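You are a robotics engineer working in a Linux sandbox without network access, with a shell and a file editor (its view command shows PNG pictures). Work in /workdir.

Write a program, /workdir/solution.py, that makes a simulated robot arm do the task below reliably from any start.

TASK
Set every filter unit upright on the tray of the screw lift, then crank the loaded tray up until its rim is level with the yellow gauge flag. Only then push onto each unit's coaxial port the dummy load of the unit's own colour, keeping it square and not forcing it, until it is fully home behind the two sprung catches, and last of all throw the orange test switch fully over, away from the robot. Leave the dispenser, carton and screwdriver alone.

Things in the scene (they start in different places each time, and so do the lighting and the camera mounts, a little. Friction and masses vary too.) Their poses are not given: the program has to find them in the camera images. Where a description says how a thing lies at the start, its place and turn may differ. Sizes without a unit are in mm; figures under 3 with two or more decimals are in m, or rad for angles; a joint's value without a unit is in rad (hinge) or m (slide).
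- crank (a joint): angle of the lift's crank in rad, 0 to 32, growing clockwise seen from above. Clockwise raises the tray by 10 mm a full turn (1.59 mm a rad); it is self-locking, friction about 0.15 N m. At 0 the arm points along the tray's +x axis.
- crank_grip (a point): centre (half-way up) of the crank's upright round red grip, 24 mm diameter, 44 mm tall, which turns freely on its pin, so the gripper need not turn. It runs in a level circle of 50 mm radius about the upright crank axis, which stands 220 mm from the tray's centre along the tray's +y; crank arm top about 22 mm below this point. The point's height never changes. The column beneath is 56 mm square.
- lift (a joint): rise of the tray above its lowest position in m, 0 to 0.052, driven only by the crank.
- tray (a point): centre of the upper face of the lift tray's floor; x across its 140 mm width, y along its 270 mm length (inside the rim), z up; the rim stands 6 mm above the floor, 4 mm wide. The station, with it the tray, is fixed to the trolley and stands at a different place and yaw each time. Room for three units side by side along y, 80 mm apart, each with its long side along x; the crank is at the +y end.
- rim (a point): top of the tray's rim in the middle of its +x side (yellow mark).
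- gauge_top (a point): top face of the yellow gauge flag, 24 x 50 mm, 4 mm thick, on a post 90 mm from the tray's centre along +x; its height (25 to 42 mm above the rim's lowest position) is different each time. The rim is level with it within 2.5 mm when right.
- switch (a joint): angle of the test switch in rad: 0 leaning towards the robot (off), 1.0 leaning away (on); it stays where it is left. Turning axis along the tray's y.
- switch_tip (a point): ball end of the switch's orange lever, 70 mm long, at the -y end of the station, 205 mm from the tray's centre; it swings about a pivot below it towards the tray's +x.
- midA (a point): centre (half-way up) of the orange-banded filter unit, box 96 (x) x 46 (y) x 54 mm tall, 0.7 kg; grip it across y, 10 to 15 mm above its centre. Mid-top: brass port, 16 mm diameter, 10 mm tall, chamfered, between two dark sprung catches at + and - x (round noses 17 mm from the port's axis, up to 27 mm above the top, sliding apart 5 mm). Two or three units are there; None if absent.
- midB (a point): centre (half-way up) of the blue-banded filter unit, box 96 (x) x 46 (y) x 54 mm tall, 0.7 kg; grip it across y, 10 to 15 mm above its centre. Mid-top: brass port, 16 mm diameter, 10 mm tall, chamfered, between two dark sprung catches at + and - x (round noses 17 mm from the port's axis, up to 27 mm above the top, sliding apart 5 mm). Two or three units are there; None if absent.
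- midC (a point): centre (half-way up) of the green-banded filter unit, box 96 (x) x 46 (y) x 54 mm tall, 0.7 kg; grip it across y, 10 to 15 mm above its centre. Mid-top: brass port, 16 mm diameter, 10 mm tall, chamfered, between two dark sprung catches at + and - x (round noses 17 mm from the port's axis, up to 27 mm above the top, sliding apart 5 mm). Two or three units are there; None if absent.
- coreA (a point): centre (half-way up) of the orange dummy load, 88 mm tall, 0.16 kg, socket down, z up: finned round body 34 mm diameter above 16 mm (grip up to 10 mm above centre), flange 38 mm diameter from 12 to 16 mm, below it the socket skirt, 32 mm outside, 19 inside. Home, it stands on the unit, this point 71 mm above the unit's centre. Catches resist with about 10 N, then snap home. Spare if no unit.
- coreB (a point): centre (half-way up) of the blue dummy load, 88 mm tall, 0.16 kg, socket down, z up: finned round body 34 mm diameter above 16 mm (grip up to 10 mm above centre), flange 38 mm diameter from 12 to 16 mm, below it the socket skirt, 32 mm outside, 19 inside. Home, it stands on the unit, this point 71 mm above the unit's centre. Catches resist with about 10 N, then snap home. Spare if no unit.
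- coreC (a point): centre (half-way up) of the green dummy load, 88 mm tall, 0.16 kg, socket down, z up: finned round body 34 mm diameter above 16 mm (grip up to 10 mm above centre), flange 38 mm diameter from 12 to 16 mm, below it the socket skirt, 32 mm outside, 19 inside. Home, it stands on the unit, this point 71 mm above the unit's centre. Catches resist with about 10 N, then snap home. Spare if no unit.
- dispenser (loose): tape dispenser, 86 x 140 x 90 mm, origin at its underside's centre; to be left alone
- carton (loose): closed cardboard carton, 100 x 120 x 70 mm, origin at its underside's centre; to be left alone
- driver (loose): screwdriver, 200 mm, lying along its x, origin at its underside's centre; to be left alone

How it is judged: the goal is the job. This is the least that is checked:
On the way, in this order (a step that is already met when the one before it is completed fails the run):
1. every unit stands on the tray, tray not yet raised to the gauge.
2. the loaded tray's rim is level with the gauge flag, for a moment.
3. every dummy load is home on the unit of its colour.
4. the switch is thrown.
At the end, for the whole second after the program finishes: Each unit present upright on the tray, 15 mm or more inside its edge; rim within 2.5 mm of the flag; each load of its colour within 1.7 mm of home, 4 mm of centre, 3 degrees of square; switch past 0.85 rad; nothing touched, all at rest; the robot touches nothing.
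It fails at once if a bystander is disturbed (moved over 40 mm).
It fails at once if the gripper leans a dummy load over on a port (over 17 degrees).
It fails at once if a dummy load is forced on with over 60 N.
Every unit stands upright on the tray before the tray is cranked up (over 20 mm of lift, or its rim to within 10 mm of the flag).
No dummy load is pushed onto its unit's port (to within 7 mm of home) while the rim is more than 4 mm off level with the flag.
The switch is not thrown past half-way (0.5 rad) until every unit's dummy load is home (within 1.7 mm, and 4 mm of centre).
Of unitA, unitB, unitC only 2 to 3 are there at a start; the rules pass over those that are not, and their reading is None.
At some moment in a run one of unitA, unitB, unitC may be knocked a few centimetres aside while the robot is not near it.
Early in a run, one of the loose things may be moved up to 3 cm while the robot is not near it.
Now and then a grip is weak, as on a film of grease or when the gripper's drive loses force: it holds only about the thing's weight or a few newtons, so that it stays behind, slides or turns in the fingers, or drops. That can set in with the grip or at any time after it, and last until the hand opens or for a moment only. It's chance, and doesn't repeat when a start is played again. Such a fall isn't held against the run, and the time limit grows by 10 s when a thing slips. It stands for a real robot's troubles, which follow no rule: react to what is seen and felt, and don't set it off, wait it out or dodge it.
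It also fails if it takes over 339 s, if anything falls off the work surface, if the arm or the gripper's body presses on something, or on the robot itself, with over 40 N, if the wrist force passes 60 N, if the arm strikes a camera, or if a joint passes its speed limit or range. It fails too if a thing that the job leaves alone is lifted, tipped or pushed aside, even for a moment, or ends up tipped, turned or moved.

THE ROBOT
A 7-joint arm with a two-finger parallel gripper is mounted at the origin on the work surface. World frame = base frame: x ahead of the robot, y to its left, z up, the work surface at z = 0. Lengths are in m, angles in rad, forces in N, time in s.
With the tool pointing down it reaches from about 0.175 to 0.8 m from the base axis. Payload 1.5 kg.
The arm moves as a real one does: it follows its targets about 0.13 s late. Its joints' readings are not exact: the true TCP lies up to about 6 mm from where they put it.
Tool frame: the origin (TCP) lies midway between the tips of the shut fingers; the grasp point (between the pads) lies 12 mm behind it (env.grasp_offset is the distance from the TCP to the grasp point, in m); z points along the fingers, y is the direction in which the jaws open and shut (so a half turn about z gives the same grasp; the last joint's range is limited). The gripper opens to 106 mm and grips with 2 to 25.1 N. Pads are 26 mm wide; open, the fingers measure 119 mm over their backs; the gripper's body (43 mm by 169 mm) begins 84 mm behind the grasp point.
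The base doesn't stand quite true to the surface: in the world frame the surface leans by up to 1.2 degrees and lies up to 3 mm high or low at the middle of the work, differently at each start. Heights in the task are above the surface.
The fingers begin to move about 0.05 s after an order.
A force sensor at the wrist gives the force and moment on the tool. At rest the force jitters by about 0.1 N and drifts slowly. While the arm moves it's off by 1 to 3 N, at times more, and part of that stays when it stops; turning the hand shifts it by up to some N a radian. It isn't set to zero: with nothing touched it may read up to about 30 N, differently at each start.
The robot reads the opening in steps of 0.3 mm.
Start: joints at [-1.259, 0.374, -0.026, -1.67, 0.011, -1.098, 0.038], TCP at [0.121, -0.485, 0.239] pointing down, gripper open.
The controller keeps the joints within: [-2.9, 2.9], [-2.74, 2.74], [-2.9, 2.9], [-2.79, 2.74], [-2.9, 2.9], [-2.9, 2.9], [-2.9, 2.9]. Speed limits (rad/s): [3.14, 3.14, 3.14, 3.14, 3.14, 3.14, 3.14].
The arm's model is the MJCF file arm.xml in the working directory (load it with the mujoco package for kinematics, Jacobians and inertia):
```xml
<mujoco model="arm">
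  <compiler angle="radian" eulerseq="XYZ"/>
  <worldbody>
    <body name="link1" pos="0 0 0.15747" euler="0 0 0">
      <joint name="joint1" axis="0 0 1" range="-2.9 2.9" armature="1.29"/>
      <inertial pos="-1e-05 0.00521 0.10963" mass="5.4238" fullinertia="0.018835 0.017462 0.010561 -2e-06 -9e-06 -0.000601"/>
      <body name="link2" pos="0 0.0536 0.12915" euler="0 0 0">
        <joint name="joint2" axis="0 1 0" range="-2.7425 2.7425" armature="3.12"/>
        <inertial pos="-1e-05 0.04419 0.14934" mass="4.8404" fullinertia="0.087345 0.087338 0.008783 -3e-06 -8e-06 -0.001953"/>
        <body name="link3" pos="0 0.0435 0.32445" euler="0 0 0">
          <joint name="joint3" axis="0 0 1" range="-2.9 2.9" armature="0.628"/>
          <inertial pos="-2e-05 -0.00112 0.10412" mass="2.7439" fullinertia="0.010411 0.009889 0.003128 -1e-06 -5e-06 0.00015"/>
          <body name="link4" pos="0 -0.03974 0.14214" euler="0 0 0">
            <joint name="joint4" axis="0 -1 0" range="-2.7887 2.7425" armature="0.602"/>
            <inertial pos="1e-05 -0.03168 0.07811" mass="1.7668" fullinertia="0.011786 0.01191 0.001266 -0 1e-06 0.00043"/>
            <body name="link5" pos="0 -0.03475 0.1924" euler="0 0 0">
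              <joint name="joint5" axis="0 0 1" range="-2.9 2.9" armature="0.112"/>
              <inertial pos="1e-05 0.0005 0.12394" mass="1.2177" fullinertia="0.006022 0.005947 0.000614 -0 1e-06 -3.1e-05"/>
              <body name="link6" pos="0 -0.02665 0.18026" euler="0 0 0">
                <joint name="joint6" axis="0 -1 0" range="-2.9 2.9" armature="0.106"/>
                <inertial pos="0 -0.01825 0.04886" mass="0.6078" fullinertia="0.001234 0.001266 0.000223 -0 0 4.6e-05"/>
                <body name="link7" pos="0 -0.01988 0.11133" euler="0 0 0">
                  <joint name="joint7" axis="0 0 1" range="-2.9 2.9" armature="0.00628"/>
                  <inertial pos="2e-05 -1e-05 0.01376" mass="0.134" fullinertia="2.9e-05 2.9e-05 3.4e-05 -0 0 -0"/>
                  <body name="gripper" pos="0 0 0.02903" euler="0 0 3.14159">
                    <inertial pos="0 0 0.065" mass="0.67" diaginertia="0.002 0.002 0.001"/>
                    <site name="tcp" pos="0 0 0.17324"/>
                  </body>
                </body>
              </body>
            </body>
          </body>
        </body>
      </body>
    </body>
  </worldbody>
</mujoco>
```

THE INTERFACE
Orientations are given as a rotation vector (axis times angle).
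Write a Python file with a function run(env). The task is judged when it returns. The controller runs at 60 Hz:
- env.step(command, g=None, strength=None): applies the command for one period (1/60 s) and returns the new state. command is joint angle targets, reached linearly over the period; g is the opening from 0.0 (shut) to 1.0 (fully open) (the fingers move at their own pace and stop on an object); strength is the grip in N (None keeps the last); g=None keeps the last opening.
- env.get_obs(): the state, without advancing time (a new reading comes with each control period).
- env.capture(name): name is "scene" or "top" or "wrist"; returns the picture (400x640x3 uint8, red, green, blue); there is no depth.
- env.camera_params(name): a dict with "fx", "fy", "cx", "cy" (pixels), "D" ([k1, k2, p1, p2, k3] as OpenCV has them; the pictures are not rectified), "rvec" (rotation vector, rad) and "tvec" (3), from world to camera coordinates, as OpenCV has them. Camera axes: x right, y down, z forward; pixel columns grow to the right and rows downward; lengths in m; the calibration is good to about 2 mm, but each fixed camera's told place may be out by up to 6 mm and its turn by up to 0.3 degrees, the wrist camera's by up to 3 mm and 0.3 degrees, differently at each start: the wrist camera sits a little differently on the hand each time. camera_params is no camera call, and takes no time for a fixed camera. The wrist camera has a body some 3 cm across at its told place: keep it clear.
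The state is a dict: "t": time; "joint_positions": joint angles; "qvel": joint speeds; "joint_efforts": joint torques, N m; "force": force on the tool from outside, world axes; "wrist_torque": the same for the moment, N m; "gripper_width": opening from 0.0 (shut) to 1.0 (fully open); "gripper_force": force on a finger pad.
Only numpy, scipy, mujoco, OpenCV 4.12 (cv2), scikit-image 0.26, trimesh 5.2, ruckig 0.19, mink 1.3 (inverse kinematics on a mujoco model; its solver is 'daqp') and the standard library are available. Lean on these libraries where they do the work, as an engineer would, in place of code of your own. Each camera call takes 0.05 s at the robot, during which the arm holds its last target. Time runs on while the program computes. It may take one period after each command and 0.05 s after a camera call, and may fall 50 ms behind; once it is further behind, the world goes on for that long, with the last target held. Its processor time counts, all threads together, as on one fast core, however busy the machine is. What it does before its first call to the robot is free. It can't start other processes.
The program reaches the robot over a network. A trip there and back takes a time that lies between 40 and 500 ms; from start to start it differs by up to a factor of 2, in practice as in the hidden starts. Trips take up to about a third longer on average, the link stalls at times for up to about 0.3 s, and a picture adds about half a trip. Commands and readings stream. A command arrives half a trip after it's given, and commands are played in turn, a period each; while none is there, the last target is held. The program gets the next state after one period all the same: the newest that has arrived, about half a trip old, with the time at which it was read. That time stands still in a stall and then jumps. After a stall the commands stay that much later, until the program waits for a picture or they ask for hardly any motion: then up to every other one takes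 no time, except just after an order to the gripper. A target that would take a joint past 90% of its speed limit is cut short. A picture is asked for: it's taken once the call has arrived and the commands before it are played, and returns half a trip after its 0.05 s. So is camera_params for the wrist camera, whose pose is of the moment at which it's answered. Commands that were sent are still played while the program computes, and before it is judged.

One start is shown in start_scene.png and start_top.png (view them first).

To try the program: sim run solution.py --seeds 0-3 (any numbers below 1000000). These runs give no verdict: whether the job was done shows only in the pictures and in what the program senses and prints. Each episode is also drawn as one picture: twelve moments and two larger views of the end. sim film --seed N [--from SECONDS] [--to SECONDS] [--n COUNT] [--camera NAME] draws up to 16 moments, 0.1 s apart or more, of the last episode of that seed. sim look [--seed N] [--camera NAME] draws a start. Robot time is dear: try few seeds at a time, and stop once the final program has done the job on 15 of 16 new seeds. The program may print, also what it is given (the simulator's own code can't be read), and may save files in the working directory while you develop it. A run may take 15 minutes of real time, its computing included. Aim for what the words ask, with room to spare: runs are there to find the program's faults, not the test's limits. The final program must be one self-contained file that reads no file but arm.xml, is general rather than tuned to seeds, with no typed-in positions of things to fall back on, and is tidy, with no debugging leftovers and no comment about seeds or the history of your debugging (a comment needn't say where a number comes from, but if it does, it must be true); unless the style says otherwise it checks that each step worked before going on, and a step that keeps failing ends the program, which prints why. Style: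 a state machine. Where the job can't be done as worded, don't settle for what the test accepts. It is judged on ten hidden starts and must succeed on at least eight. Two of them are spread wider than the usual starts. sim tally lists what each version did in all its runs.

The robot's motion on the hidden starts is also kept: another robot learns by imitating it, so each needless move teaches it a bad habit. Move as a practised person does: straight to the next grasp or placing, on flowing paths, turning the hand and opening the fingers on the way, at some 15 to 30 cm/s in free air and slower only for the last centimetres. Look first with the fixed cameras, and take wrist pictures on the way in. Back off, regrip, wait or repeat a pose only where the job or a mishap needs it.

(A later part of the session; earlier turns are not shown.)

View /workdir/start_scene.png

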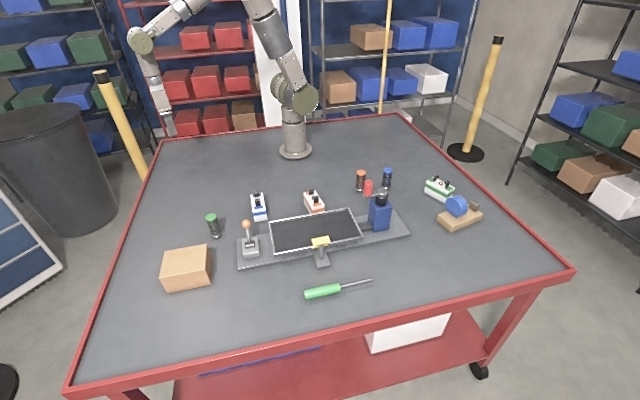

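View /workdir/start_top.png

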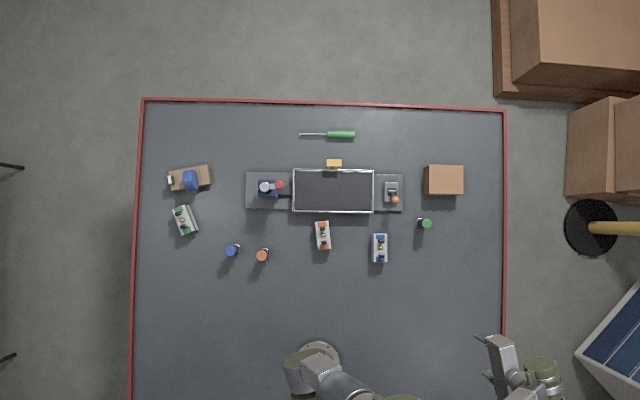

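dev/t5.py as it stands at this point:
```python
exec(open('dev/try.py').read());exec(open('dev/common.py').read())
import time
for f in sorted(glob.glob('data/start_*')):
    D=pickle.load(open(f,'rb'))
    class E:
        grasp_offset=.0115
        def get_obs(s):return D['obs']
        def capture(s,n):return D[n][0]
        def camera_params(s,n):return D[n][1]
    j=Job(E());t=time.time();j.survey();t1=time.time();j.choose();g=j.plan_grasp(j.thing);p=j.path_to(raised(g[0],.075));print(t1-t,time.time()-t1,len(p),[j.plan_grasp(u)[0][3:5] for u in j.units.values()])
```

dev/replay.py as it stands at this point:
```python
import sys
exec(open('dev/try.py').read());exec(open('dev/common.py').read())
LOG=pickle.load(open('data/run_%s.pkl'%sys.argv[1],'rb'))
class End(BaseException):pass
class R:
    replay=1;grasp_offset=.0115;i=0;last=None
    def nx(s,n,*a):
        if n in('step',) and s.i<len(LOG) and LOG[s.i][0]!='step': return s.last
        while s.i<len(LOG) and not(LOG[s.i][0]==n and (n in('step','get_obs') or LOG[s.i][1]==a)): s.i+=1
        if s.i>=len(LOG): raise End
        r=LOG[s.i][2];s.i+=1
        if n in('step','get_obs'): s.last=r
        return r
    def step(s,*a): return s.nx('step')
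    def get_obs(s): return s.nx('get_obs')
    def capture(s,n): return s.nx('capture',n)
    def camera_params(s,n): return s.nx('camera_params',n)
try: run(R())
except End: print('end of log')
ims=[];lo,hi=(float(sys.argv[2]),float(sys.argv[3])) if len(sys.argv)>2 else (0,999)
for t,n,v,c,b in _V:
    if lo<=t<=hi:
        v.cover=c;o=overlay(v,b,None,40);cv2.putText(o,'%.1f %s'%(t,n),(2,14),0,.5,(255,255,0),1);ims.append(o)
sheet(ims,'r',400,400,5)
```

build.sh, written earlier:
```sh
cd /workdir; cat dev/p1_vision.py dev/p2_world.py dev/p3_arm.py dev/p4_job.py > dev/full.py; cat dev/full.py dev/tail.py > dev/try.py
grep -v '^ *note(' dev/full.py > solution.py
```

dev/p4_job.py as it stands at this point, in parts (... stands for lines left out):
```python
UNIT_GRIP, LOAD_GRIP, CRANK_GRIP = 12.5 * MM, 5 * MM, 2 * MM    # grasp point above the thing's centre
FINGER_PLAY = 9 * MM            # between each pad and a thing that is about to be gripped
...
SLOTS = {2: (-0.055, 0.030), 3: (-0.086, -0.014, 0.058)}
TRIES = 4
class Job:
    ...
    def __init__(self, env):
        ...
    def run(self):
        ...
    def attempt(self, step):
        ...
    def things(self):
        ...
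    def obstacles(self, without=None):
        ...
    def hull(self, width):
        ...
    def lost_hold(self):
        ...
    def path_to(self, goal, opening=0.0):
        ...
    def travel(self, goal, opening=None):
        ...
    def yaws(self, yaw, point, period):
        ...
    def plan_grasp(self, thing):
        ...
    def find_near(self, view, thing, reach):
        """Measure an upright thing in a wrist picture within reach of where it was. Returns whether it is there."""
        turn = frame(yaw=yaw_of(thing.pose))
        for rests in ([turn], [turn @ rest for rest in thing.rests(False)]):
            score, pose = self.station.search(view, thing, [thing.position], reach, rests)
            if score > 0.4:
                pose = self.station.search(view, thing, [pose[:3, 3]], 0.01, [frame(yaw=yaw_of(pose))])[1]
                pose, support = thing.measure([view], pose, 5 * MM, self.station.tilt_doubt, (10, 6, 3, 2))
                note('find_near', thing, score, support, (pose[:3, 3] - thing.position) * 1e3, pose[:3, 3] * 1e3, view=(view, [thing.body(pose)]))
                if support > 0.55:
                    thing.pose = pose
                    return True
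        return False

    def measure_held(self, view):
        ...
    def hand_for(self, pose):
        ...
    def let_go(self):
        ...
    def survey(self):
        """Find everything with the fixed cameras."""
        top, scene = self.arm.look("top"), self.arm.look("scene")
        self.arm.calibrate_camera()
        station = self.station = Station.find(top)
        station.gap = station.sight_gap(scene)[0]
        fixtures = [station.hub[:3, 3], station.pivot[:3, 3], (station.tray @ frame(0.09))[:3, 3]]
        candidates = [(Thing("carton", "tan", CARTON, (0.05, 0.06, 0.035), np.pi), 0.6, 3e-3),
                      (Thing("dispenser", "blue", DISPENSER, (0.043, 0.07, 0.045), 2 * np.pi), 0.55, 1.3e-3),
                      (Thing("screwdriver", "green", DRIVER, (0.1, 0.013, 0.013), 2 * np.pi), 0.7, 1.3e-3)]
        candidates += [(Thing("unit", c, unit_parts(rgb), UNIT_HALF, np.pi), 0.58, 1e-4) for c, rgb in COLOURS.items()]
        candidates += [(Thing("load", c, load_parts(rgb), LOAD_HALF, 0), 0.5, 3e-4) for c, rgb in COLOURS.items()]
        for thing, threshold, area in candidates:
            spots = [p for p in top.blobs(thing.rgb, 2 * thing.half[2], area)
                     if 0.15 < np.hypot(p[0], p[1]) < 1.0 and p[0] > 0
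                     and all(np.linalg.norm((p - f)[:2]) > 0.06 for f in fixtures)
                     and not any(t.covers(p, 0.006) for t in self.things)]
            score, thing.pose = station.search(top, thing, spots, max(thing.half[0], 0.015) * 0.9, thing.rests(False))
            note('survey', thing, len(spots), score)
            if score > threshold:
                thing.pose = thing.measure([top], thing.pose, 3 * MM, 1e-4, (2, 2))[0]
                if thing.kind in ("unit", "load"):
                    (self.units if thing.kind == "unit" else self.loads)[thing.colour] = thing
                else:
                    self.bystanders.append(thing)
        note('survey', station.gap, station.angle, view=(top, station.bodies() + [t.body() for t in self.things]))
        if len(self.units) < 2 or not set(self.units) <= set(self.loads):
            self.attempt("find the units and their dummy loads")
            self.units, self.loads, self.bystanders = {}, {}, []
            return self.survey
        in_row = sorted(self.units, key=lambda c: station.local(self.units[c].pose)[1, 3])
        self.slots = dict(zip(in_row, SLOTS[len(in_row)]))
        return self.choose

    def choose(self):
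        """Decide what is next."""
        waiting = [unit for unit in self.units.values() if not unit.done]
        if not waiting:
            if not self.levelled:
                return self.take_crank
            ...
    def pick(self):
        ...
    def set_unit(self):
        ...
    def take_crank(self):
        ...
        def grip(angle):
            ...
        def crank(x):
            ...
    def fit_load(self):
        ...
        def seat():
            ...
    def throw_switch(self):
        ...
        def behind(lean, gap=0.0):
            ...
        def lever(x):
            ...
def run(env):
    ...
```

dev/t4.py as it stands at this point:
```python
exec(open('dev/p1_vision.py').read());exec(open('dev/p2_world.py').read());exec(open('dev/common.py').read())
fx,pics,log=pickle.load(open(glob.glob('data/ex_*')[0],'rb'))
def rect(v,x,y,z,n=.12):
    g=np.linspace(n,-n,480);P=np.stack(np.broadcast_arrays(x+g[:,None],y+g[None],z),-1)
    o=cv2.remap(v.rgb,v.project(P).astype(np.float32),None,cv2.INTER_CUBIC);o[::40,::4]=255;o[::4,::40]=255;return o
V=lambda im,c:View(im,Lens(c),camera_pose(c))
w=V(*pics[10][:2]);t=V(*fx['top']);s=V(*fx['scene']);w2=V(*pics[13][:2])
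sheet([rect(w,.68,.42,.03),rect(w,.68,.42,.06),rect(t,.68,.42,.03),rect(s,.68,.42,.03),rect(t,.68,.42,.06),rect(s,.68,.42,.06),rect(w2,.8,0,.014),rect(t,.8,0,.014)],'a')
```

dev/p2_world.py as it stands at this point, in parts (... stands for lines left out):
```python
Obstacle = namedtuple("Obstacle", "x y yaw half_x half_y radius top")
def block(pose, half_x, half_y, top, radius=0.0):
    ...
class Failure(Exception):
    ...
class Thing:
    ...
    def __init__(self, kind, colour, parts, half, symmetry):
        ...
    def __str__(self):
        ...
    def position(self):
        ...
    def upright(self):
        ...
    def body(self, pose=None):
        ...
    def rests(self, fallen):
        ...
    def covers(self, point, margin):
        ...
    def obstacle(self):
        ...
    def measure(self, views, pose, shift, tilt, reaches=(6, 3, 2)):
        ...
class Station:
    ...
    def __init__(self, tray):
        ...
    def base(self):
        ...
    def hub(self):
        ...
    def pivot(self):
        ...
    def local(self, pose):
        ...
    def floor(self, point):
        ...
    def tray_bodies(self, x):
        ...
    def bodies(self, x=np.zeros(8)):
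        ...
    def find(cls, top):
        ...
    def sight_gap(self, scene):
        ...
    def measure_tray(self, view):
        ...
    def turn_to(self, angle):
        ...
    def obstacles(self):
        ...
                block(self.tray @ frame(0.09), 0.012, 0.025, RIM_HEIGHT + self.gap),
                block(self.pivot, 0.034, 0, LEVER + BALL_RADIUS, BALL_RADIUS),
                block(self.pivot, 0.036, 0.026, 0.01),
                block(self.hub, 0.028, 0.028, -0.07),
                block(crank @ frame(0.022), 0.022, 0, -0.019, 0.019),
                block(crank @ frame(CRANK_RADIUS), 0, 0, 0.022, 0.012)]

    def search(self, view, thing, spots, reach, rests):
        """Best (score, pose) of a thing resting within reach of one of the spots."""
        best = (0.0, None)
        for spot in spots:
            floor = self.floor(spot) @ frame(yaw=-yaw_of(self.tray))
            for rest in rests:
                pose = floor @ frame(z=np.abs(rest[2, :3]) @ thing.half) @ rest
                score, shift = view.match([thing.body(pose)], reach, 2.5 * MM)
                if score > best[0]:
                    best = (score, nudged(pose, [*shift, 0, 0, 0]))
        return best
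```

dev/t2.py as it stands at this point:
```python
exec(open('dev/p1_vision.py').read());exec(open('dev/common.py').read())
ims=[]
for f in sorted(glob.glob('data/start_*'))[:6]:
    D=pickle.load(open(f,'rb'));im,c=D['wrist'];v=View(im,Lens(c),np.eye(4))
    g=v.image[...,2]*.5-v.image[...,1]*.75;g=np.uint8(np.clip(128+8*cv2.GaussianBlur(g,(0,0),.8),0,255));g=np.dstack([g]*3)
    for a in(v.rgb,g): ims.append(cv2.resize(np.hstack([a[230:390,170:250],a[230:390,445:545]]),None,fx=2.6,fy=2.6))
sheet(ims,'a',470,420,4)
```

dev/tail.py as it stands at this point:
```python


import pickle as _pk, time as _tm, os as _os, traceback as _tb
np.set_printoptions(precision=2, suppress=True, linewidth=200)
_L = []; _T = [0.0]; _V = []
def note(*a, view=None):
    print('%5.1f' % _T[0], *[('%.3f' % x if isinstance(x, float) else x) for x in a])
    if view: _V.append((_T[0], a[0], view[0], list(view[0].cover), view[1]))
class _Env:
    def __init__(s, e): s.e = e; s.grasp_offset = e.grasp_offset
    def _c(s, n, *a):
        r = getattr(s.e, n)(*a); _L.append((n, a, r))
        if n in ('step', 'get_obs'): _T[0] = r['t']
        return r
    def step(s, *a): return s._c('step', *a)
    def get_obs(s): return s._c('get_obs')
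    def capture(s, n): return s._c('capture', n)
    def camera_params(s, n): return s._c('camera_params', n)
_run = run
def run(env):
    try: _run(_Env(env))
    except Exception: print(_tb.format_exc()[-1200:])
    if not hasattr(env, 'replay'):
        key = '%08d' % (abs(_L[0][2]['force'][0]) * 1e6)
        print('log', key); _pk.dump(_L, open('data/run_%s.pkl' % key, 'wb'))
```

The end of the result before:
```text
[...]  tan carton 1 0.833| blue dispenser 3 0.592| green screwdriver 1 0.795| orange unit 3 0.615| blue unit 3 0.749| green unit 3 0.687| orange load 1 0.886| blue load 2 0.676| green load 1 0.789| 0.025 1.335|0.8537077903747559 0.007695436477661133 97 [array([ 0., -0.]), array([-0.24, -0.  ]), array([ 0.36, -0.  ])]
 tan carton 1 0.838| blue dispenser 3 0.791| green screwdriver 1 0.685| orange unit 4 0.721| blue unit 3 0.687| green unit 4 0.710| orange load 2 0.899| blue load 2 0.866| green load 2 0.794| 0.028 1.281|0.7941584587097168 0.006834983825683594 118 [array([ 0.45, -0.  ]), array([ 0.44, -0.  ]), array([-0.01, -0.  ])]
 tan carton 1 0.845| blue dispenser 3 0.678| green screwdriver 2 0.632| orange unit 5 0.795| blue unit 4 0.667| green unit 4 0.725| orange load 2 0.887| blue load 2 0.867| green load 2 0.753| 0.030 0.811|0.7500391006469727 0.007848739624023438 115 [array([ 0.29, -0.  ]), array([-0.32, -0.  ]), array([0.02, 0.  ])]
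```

```bash
cd /workdir; python - <<'E'
s=open('dev/p4_job.py').read()
a=s.index("        fixtures = [");b=s.index("        note('survey', station.gap")
s=s[:a]+'''        fixtures = [station.hub[:3, 3], station.pivot[:3, 3], (station.tray @ frame(0.09))[:3, 3]]

        def sightings(thing, min_area):
            """(score, pose) of the thing at each patch of its colour that is not yet accounted for."""
            found = []
            for spot in top.blobs(thing.rgb, 2 * thing.half[2], min_area):
                if (spot[0] > 0 and 0.15 < np.hypot(*spot[:2]) < 1.0
                        and all(np.linalg.norm((spot - f)[:2]) > 0.06 for f in fixtures)
                        and not any(t.covers(spot, 0.004) for t in self.bystanders)):
                    found.append(station.search(top, thing, [spot], max(thing.half[0], 0.02), thing.rests(False)))
            return [f for f in found if f[0] > 0.4]

        for thing, min_area in ((Thing("carton", "tan", CARTON, (0.05, 0.06, 0.035), np.pi), 5e-3),
                                (Thing("dispenser", "blue", DISPENSER, (0.043, 0.07, 0.045), 2 * np.pi), 1.8e-3),
                                (Thing("screwdriver", "green", DRIVER, (0.1, 0.013, 0.013), 2 * np.pi), 1.5e-3)):
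            score, thing.pose = max(sightings(thing, min_area), key=lambda f: f[0], default=(0, None))
            note('survey', thing, score)
            if score > 0.55:
                self.bystanders.append(thing)
        for colour, rgb in COLOURS.items():
            unit = Thing("unit", colour, unit_parts(rgb), UNIT_HALF, np.pi)
            load = Thing("load", colour, load_parts(rgb), LOAD_HALF, 0)
            # A unit's patch resembles a load's cap, so the two are chosen together; the unit may be absent.
            units = sightings(unit, 1e-4) + [(0.5, None)]
            loads = [(score + 0.3 * scene.match([load.body(pose)], 0.012, 0)[0], pose)
                     for score, pose in sightings(load, 3e-4)] + [(0.4, None)]
            pairs = [(a + b, u, l) for (a, u), (b, l) in product(units, loads)
                     if u is None or l is None or np.linalg.norm((u - l)[:2, 3]) > 0.05]
            _, unit.pose, load.pose = max(pairs, key=lambda pair: pair[0])
            note('survey', colour, np.array([u[0] for u in units]), np.array([u[0] for u in loads]), unit.pose is not None)
            for thing, group in ((unit, self.units), (load, self.loads)):
                if thing.pose is not None:
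                    group[colour] = thing
'''+s[b:]
open('dev/p4_job.py','w').write(s)
s=open('dev/p2_world.py').read()
a=s.index("    def search(")
s=s[:a]+'''    def search(self, view, thing, spots, reach, rests):
        """Best (score, pose) of a thing resting within reach of one of the spots."""

        def trial(spot, rest, reach):
            floor = self.floor(spot) @ frame(yaw=-yaw_of(self.tray))
            pose = floor @ frame(z=np.abs(rest[2, :3]) @ thing.half) @ rest
            score, shift = view.match([thing.body(pose)], reach, 2.5 * MM)
            return score, nudged(pose, [*shift, 0, 0, 0]), rest

        if not len(spots):
            return 0.0, None
        _, pose, rest = max((trial(spot, rest, reach) for spot in spots for rest in rests), key=lambda t: t[0])
        turns = (0, -0.06, 0.06, -0.12, 0.12) if thing.symmetry or abs(rest[2, 2]) < 0.5 else (0,)
        return max((trial(pose[:3, 3], frame(yaw=turn) @ rest, 0.01) for turn in turns), key=lambda t: t[0])[:2]
'''
open('dev/p2_world.py','w').write(s)
s=open('dev/p4_job.py').read()
s=s.replace("                pose = self.station.search(view, thing, [pose[:3, 3]], 0.01, [frame(yaw=yaw_of(pose))])[1]\n","")
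open('dev/p4_job.py','w').write(s)
E
sh dev/build.sh; python dev/t5.py | tr '\n' '|' | sed 's/  0.0 survey//g; s/)\]|/]\n/g; s/the //g'; sim run dev/try.py --seeds 0
```

```text
 tan carton 0.918| blue dispenser 0.649| green screwdriver 0.835| orange [0.44 0.73 0.74 0.5 ] [1.14 0.7  0.54 0.4 ] True| blue [0.45 0.64 0.64 0.5 ] [1.02 0.44 0.4 ] True| green [0.74 0.74 0.5 ] [0.55 0.96 0.4 ] True| 0.024 2.555|0.8344206809997559 0.008553743362426758 112 [array([ 0.06, -0.  ]), array([-0.38, -0.18]), array([-0.12, -0.  ]]
 tan carton 0.897| blue dispenser 0.527| green screwdriver 0.816| orange [0.76 0.77 0.48 0.5 ] [0.52 0.56 1.1  0.4 ] True| blue [0.76 0.76 0.5 ] [0.66 0.45 1.12 0.4 ] True| green [0.54 0.55 0.5 ] [0.66 0.94 0.4 ] True| 0.030 1.337|0.8624382019042969 0.008792638778686523 113 [array([ 0.2, -0. ]), array([ 0., -0.]), array([ 0.4, -0. ]]
 tan carton 0.840| blue dispenser 0.512| green screwdriver 0.782| orange [0.65 0.64 0.5  0.5 ] [0.5  0.5  0.62 0.46 1.13 0.4 ] True| blue [0.47 0.7  0.71 0.5 ] [0.68 1.09 0.47 0.4 ] True| green [0.71 0.7  0.5 ] [0.65 0.85 0.4 ] True| 0.028 1.358|1.2249903678894043 0.008086919784545898 137 [array([ 0.14, -0.  ]), array([ 0.46, -0.  ]), array([ 0.06, -0.  ]]
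 tan carton 0.878| blue dispenser 0.715| green screwdriver 0.737| orange [0.53 0.75 0.76 0.5 ] [1.05 0.56 0.53 0.4 ] True| blue [0.79 0.78 0.5 ] [1.1 0.6 0.4] True| green [0.5] [1.02 0.4 ] False| 0.030 0.980|1.0333664417266846 0.006139278411865234 162 [array([-0.12,  0.  ]), array([-0.2,  0. ]]
 tan carton 0.851| blue dispenser 0.707| green screwdriver 0.776| orange [0.47 0.49 0.5 ] [0.82 1.09 0.4 ] False| blue [0.48 0.73 0.73 0.5 ] [1.1  0.51 0.4 ] True| green [0.75 0.74 0.5 ] [0.97 0.4 ] True| 0.030 0.005|0.8946034908294678 0.006211280822753906 100 [array([-0.38,  0.  ]), array([0.06, 0.  ]]
 tan carton 0.850| blue dispenser 0.595| green screwdriver 0.823| orange [0.47 0.61 0.62 0.5 ] [1.13 0.63 0.44 0.4 ] True| blue [0.76 0.75 0.5 ] [0.87 0.4 ] True| green [0.76 0.75 0.5 ] [1.03 0.47 0.4 ] True| 0.025 1.335|1.033353328704834 0.008069753646850586 97 [array([ 0., -0.]), array([-0.2, -0. ]), array([ 0.38, -0.  ]]
 tan carton 0.839| blue dispenser 0.788| green screwdriver 0.696| orange [0.75 0.75 0.51 0.5 ] [0.5  0.7  1.07 0.4 ] True| blue [0.4  0.72 0.72 0.5 ] [1.08 0.4 ] True| green [0.7 0.7 0.5] [0.51 1.   0.4 ] True| 0.028 1.281|0.85052490234375 0.006824970245361328 118 [array([ 0.4, -0. ]), array([ 0.46, -0.  ]), array([ 0., -0.]]
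 tan carton 0.851| blue dispenser 0.681| green screwdriver 0.642| orange [0.47 0.52 0.79 0.8  0.5 ] [1.14 0.56 0.4 ] True| blue [0.7  0.71 0.44 0.5 ] [1.12 0.4 ] True| green [0.73 0.72 0.5 ] [0.53 0.98 0.4 ] True| 0.030 0.811|0.7045626640319824 0.007462263107299805 115 [array([ 0.32, -0.  ]), array([-0.32, -0.  ]), array([-0., -0.]]
seed 0: ran (52.53 s, 0.96 s of it while the program computed)
  peaks (forces smoothed over 0.04 s; joint_speed as a share of its limit): {'wrist_N': 18.31, 'joint_speed': 0.47}
  printed:
      0.0 survey the tan carton 0.917
      0.0 survey the blue dispenser 0.647
      0.0 survey the green screwdriver 0.834
      0.0 survey orange [0.44 0.73 0.73 0.5 ] [1.14 0.7  0.54 0.4 ] True
      0.0 survey blue [0.45 0.64 0.64 0.5 ] [1.02 0.44 0.4 ] True
      0.0 survey green [0.74 0.74 0.5 ] [0.55 0.96 0.4 ] True
      0.0 survey 0.023 2.553
      3.6 find_near the green unit 0.838 0.746 [-5.95 -8.72 -0.85] [ 457.24 -411.54   26.15]
      3.6 grasp [ 0.46 -0.41  0.04 -0.12  0.01  0.01] 0.06946235
      5.0 width 45.889
      7.2 held 0.686 [ -0.29   0.04 -13.45   3.82   1.3    6.45]
      7.2 tray True [ 634.62   34.05   45.47 -137.74  -30.29   40.59] 34.214 1.005
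      7.9 placed True [ 1.52  0.56 10.08]
     10.4 find_near the orange unit 0.791 0.624 [ 0.73 -5.44  5.43] [437.74 171.37  32.43]
     10.4 grasp [ 0.44  0.17  0.04  0.05 -0.04  0.03] 0.039029878
     11.8 width 46.199
     13.4 held 0.821 [ -1.52   0.37 -13.55   1.31  25.29  20.68]
     13.4 tray True [ 634.51   32.11   46.97 -114.8   -18.67   45.78] 37.733 0.428
     14.1 placed True [-1.22  0.88  6.98]
     16.5 find_near the blue unit 0.805 0.828 [-0.3  -4.33  6.46] [513.25 268.6   33.46]
     16.5 grasp [ 0.51  0.27  0.05 -0.38 -0.19  0.05] 0.02660959
     17.6 width 46.199
     19.8 held 0.808 [   -3.66     0.53   -12.63 -3140.22  -190.15    -7.87]
     19.8 tray True [ 633.85   31.1    45.68 -110.19  -18.06   45.25] 37.756 0.388
     20.4 placed True [-0.58  0.31  5.77]
     22.5 crank 0.683 [ 1.18 -0.92 -4.91 -0.24  0.08 -2.5  43.75] [ 2.92  2.92 -4.91]
     23.6 width 23.564
     23.6 turn 2.597 23.723 [0.66 0.25 0.18]
     32.0 scene gap -11.411
     34.4 find_near the blue load 0.906 0.581 [-3.16 -6.51  5.57] [576.64 424.7   49.57]
     34.4 grasp [ 0.58  0.42  0.05  0.15 -0.03  0.04] 0.046712764
     35.5 width 33.486
     37.6 held 0.623 [   1.91   -0.62   -1.58 -230.21   -4.29  -27.14]
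     37.6 find_near the blue unit 0.852 0.978 [2.51 2.07 0.79] [640.55  88.3  119.54]
     37.6 push [ 0.64  0.09  0.19 -0.11 -0.02  0.07]
     39.7 seated False [-0.63 -0.44  0.77]
     40.0 held 0.667 [  -1.68    0.04   -3.52 -253.46   53.97  -14.49]
     40.0 home [   4.15   -0.24   69.86 1000.  ]
     42.3 find_near the orange load 0.910 0.680 [-2.11 -4.39  1.76] [478.53 -12.02  45.76]
     42.3 grasp [ 0.48 -0.01  0.05  0.68 -0.04  0.02] 0.024262026
     43.5 width 33.486
     45.5 held 0.658 [   0.9    -0.7    -3.05 -681.88   -9.17  -29.67]
     45.5 find_near the orange unit 0.824 0.989 [3.17 1.95 0.94] [633.27  18.32 118.93]
     45.5 push [ 0.63  0.02  0.19 -0.11 -0.03  0.07]
     47.6 seated False [ 0.67 -0.31  0.32]
     48.0 held 0.719 [  -2.52    0.21   -4.73 -674.58   54.04  -40.54]
     48.0 home [  -2.69    0.69   69.6  1000.  ]
     51.1 find_near the green load 0.850 0.544 [ -9.11  -8.15 -11.79] [ 557.74 -439.01   32.21]
     51.1 find_near the green load 0.850 0.544 [ -9.11  -8.15 -11.79] [ 557.74 -439.01   32.21]
    Stopped: lost.
    log 06684124
seed 0 drawn, picture: /workdir/pics/film_10_0.png
1 run
```

```bash
cd /workdir; python dev/replay.py 06684124 >/dev/null
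```

View /workdir/pics/r.png

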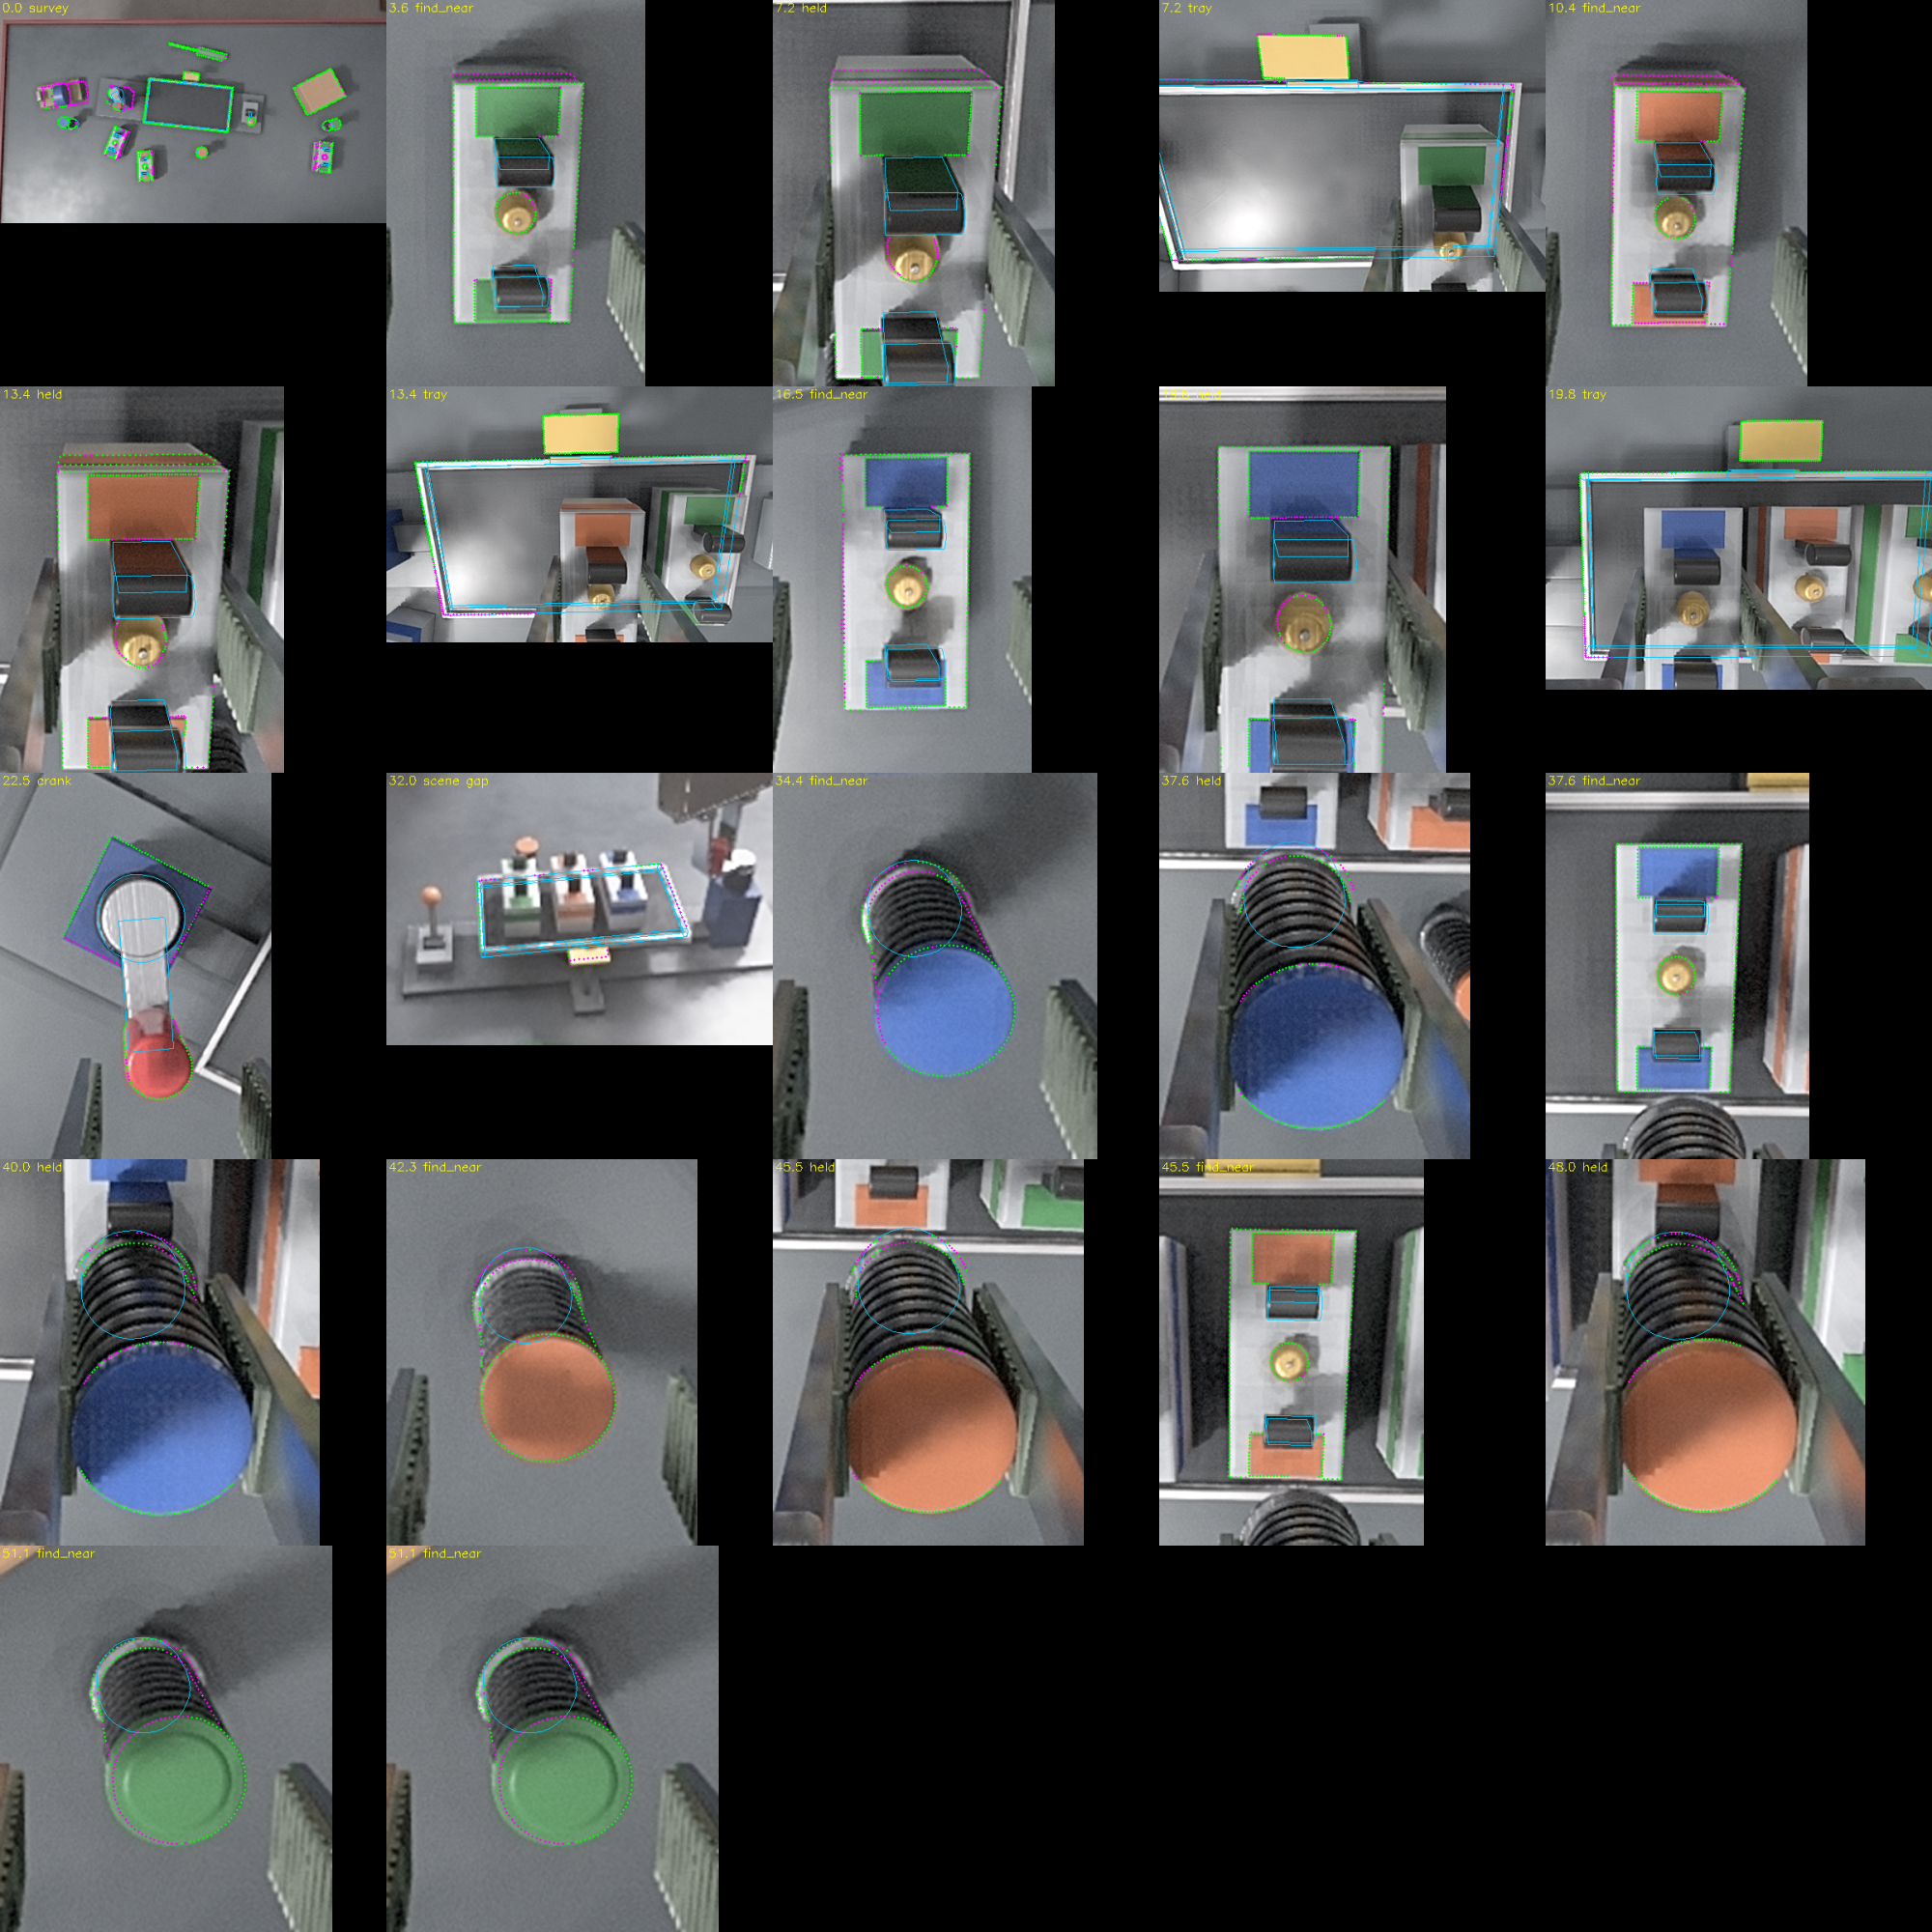

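```bash
cd /workdir; cat > dev/tr.py <<'E'
import sys
exec(open('dev/p1_vision.py').read());exec(open('dev/common.py').read())
LOG=pickle.load(open('data/run_%s.pkl'%sys.argv[1],'rb'))
m=mujoco.MjModel.from_xml_path('arm.xml');d=mujoco.MjData(m)
def fk(q): d.qpos[:]=q;mujoco.mj_kinematics(m,d);return (d.site_xpos[0]-.0115*d.site_xmat[0].reshape(3,3)[:,2])*1e3
np.set_printoptions(precision=1)
for k in range(2,len(sys.argv),3):
    a,b,n=map(float,sys.argv[k:k+3]);S=[(x,r) for nm,x,r in LOG if nm=='step' and a<=r['t']<=b];f0=S[0][1]['force'];print('--')
    for x,r in S[::int(n)]: print('%.2f'%r['t'],fk(x[0]),fk(r['joint_positions']),r['force']-f0,'g %.0f w %.1f gf %.1f'%(x[1]*106,r['gripper_width']*106,r['gripper_force']))
E
python dev/tr.py 06684124 4.4 5.6 5 7.3 8.4 4 23.4 28 10 38.2 40.3 4
```

```text
--
4.41 [ 457.3 -411.6   43.9] [ 457.6 -411.9   74.7] [0. 0. 0.] g 64 w 63.9 gf 0.0
4.49 [ 457.3 -411.6   39.5] [ 457.6 -411.5   59.6] [ 1.  -0.2 -1. ] g 64 w 63.9 gf 0.0
4.58 [ 457.3 -411.6   38.6] [ 457.  -411.1   47.4] [ 0.8 -0.8 -1.4] g 64 w 63.9 gf 0.0
4.66 [ 457.3 -411.6   38.6] [ 457.  -410.9   41. ] [ 0.9 -1.4 -0.8] g 64 w 63.9 gf 0.0
4.74 [ 457.3 -411.6   38.6] [ 457.6 -411.5   39.3] [ 0.8 -1.1 -0.2] g 0 w 63.9 gf 0.0
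4.83 [ 457.3 -411.6   38.6] [ 457.7 -412.1   39.4] [ 0.6 -1.  -0.4] g 0 w 61.4 gf 0.0
4.91 [ 457.3 -411.6   38.6] [ 457.6 -411.5   39.3] [2.4 3.2 0.2] g 0 w 46.8 gf 0.1
4.99 [ 457.3 -411.6   38.6] [ 457.7 -411.1   39.3] [1.  0.8 2.4] g 0 w 45.9 gf 25.0
5.08 [ 457.6 -411.2   39.2] [ 457.7 -411.1   39.3] [0.3 0.2 1.5] g 0 w 45.9 gf 25.0
5.16 [ 459.1 -407.9   42.7] [ 457.7 -411.1   39.3] [0.5 1.4 2.7] g 0 w 45.9 gf 25.0
5.24 [ 463.  -399.5   51.9] [ 457.7 -411.1   39.3] [0.5 1.  2.8] g 0 w 45.9 gf 25.0
5.33 [ 469.5 -385.4   66.1] [ 457.6 -410.4   39.3] [ 1.6 -3.9 -8.4] g 0 w 45.9 gf 25.0
5.41 [ 478.  -366.9   82.5] [ 456.1 -401.6   43.8] [ -2.3  -0.5 -10.1] g 0 w 45.9 gf 25.0
5.49 [ 487.4 -346.7   99. ] [ 463.5 -390.3   57.4] [-0.4 -2.8 -7.2] g 0 w 45.9 gf 25.0
5.58 [ 496.9 -326.3  115.6] [ 475.2 -375.1   75.7] [ 0.7 -2.2 -5.5] g 0 w 45.9 gf 25.0
--
7.30 [625.1 -49.8 129.1] [625.  -50.9 130.1] [0. 0. 0.] g 0 w 45.9 gf 25.0
7.37 [625.  -49.8 127.8] [624.9 -50.7 129.8] [-0.1  0.2 -0.1] g 0 w 45.9 gf 25.0
7.43 [624.8 -50.  124. ] [624.9 -51.  129.6] [-0.1 -0.3  0.2] g 0 w 45.9 gf 25.0
7.50 [624.3 -50.4 117. ] [625.2 -51.1 129.4] [-0.3 -0.4  0.4] g 0 w 45.9 gf 25.0
7.57 [623.7 -50.9 108.4] [626.6 -50.7 128.4] [0.4 0.  0.7] g 0 w 45.9 gf 25.0
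7.63 [623.1 -51.4  99.6] [627.5 -50.1 124.8] [ 0.5 -0.1  1.2] g 0 w 45.9 gf 25.0
7.70 [622.6 -51.9  92.1] [626.  -49.7 117.5] [-0.   0.6  0.2] g 0 w 45.9 gf 25.0
7.77 [622.2 -52.1  87.4] [624.1 -50.3 108.4] [-0.8  0.3 -0. ] g 0 w 45.9 gf 25.0
7.83 [622.1 -52.3  85. ] [623.1 -51.3  99.8] [-0.1  0.2 -0.1] g 0 w 45.9 gf 25.0
7.90 [622.  -52.3  83.7] [622.8 -51.9  92.9] [0.8 1.1 4.2] g 0 w 45.9 gf 25.0
7.97 [623.1 -51.9  92.5] [623.3 -52.   92.5] [-3.8  2.1 17.7] g 58 w 45.9 gf 25.0
8.03 [623.1 -51.9  92.5] [623.3 -52.1  92.4] [-6.9  3.  25.7] g 58 w 45.9 gf 25.0
8.10 [623.1 -51.9  92.5] [625.1 -52.   91.5] [2.1 0.1 6.7] g 58 w 48.4 gf 0.0
8.17 [623.1 -51.9  92.5] [623.3 -52.3  90.9] [-1.6 -0.2  6.3] g 58 w 55.5 gf 0.0
8.23 [623.1 -51.9  93.4] [624.6 -52.7  92.9] [ 0.8 -0.2  7.8] g 58 w 57.4 gf 0.0
8.30 [623.1 -51.9  96.6] [623.7 -52.2  92.7] [ 0.1 -0.2  6.8] g 58 w 57.7 gf 0.0
8.37 [623.1 -51.9 103.6] [623.4 -52.1  92.6] [-0.  -0.5  6.7] g 58 w 58.0 gf 0.0
--
23.40 [612.3 225.7 184.6] [612.5 225.7 185.3] [0. 0. 0.] g 0 w 41.9 gf 0.0
23.57 [612.3 225.7 184.6] [612.6 225.9 185.1] [ 0.4 -0.1 -0.7] g 0 w 23.6 gf 20.0
23.73 [612.  226.3 184.6] [612.5 225.9 185.1] [-0.1 -0.1 -0. ] g 0 w 23.6 gf 20.0
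23.90 [609.4 233.7 184.8] [612.5 225.9 185.1] [ 0.3 -0.3  0.6] g 0 w 23.6 gf 20.0
24.07 [608.  252.3 185.6] [612.2 226.7 185.1] [ 2.4 -4.2 -0.6] g 0 w 23.6 gf 20.0
24.23 [617.3 276.2 186.8] [607.9 242.3 185.3] [ 0.6 -5.   1.7] g 0 w 23.6 gf 20.0
24.40 [638.  292.6 188. ] [611.4 266.9 185.5] [-4.8 -4.3  2.8] g 0 w 23.6 gf 20.0
24.57 [664.  296.2 188.8] [628.3 288.5 185.8] [-4.5 -2.2  3.6] g 0 w 23.6 gf 20.0
24.73 [688.3 286.  188.9] [652.3 297.6 185.9] [-6.7 -1.7  3.1] g 0 w 23.6 gf 20.0
24.90 [704.1 265.  188.3] [676.9 293.9 185.8] [-5.5  1.5  3.8] g 0 w 23.6 gf 20.0
25.07 [707.  238.8 187.3] [695.9 279.3 185.7] [-1.9  4.8  3.2] g 0 w 23.6 gf 20.0
25.23 [696.2 214.8 186. ] [706.3 256.6 185.4] [4.8 4.8 1.9] g 0 w 23.6 gf 20.0
25.40 [674.7 199.7 184.9] [702.6 226.9 185.1] [ 7.4  3.  -0. ] g 0 w 23.6 gf 20.0
25.57 [648.4 197.6 184.2] [683.6 205.1 184.9] [ 7.2 -0.7 -0.7] g 0 w 23.6 gf 20.0
25.73 [624.7 209.1 184.1] [658.3 197.5 184.8] [ 3.9 -0.8  1.1] g 0 w 23.6 gf 20.0
25.90 [610.2 231.  184.7] [633.3 203.8 184.8] [ 4.2 -3.2  0.1] g 0 w 23.6 gf 20.0
26.07 [608.8 257.3 185.8] [615.  221.5 185. ] [ 1.1 -6.1  2.3] g 0 w 23.6 gf 20.0
26.23 [621.  280.6 187.1] [607.6 246.3 185.3] [-1.8 -5.7  1.8] g 0 w 23.6 gf 20.0
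26.40 [643.3 294.5 188.2] [614.  272.5 185.6] [-3.8 -5.2  3.2] g 0 w 23.6 gf 20.0
26.57 [669.6 295.1 188.8] [633.1 291.6 185.8] [-4.8 -2.9  2.5] g 0 w 23.6 gf 20.0
26.73 [692.6 282.3 188.8] [657.8 297.9 185.9] [-5.8 -1.7  3.2] g 0 w 23.6 gf 20.0
26.90 [705.9 259.5 188.2] [681.5 291.5 185.8] [-5.6  1.9  3.5] g 0 w 23.6 gf 20.0
26.92 [705.8 233.2 187. ] [683.6 290.3 185.8] [-4.9  2.7  3.6] g 0 w 23.6 gf 20.0
27.23 [692.3 210.6 185.7] [702.4 268.9 185.6] [ 0.4  4.7 -1.5] g 0 w 23.6 gf 20.0
27.40 [669.2 198.  184.7] [706.6 254.3 185.5] [ 3.5  7.  -1.3] g 0 w 23.6 gf 20.0
27.57 [642.9 198.9 184.1] [700.9 223.3 185.1] [ 3.4  4.1 -1.3] g 0 w 23.6 gf 20.0
27.73 [620.7 213.1 184.2] [683.  204.6 184.9] [ 4.1  2.9 -2.1] g 0 w 23.6 gf 20.0
27.90 [608.7 236.5 184.9] [658.8 197.5 184.8] [ 5.9  1.5 -3.3] g 0 w 23.6 gf 20.0
--
38.21 [636.3  84.5 226.4] [628.4  84.3 232.5] [0. 0. 0.] g 0 w 33.5 gf 24.9
38.27 [636.3  84.7 222.5] [632.8  83.7 230.4] [-0.6  0.7 -1. ] g 0 w 33.5 gf 24.9
38.34 [636.4  84.8 218.5] [634.6  83.7 228.5] [-0.7 -0.   0.4] g 0 w 33.5 gf 24.9
38.41 [636.5  85.  214.6] [635.9  84.4 226.1] [-1.2 -0.3 -0.1] g 0 w 33.5 gf 24.9
38.48 [636.6  85.2 210.8] [637.2  84.9 223.4] [-0.7  0.6  0.2] g 0 w 33.5 gf 24.9
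38.54 [636.7  85.3 208.4] [637.   84.7 219.4] [-1.   0.2 -0.1] g 0 w 33.5 gf 24.9
38.61 [636.7  85.3 206.9] [636.8  84.6 215.1] [-1.7  0.6 -0.6] g 0 w 33.5 gf 24.9
38.67 [636.7  85.4 205.6] [637.7  84.7 211.8] [ 0.1  0.9 -0.5] g 0 w 33.5 gf 24.9
38.74 [636.8  85.4 204.3] [637.7  84.6 209.5] [0.  0.7 0. ] g 0 w 33.5 gf 24.9
38.81 [636.8  85.5 203. ] [637.7  84.7 207.8] [0.3 0.2 0.1] g 0 w 33.5 gf 24.9
38.88 [636.8  85.6 201.7] [637.8  84.8 206.7] [-0.   0.2  3. ] g 0 w 33.5 gf 24.9
38.94 [636.9  85.6 200.4] [637.9  84.8 206.5] [0.1 0.3 4.9] g 0 w 33.5 gf 24.9
39.01 [636.9  85.7 199. ] [638.7  84.9 205.7] [ 0.7 -0.3  5.5] g 0 w 33.5 gf 24.9
39.08 [636.9  85.7 197.7] [638.6  85.1 203.7] [0.4 0.7 4.5] g 0 w 33.5 gf 24.9
39.14 [636.9  85.8 196.4] [638.   85.4 201.1] [1.2 0.5 2.1] g 0 w 33.5 gf 24.9
39.21 [637.   85.8 195.1] [637.9  85.5 198.8] [1.7 0.3 1.4] g 0 w 33.5 gf 24.9
39.27 [637.   85.9 193.8] [638.   85.4 197.7] [2.  0.  2.4] g 0 w 33.5 gf 24.9
39.34 [637.   86.  192.5] [638.1  85.3 197. ] [ 2.  -0.1  3.2] g 0 w 33.5 gf 24.9
39.41 [637.1  86.  191.1] [638.1  85.  195.4] [ 2.8 -0.9  0.7] g 0 w 33.5 gf 24.9
39.48 [637.1  86.1 190.2] [636.2  85.5 193. ] [ 0.2 -0.   4.8] g 0 w 33.5 gf 24.9
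39.54 [637.1  86.1 190. ] [636.3  85.5 193. ] [-0.6 -0.7  6. ] g 0 w 33.5 gf 24.9
39.61 [637.1  86.1 190. ] [636.4  85.5 192.9] [-1.3 -0.1  9.3] g 0 w 33.5 gf 24.9
39.67 [637.1  86.1 190. ] [636.4  85.5 192.8] [-2.  -0.3 11. ] g 0 w 33.5 gf 24.9
39.74 [637.1  86.1 190. ] [636.4  85.5 192.8] [-2.2 -0.3 11.3] g 0 w 33.5 gf 24.9
39.81 [637.1  86.1 190. ] [636.4  85.5 192.8] [-2.4 -0.6 11.3] g 0 w 33.5 gf 24.9
40.05 [637.1  86.1 190. ] [636.4  85.5 192.8] [-2.7 -0.2 11.6] g 45 w 33.5 gf 24.9
40.12 [637.1  86.1 190. ] [636.4  85.5 192.8] [-2.5 -0.4 11.6] g 45 w 33.5 gf 24.9
40.18 [637.1  86.1 190. ] [636.7  85.7 192.6] [-0.8 -0.4  3.3] g 45 w 34.4 gf 0.0
40.25 [637.1  86.1 190. ] [634.7  87.1 188.7] [-1.9  0.4  1.1] g 45 w 41.9 gf 0.0
```

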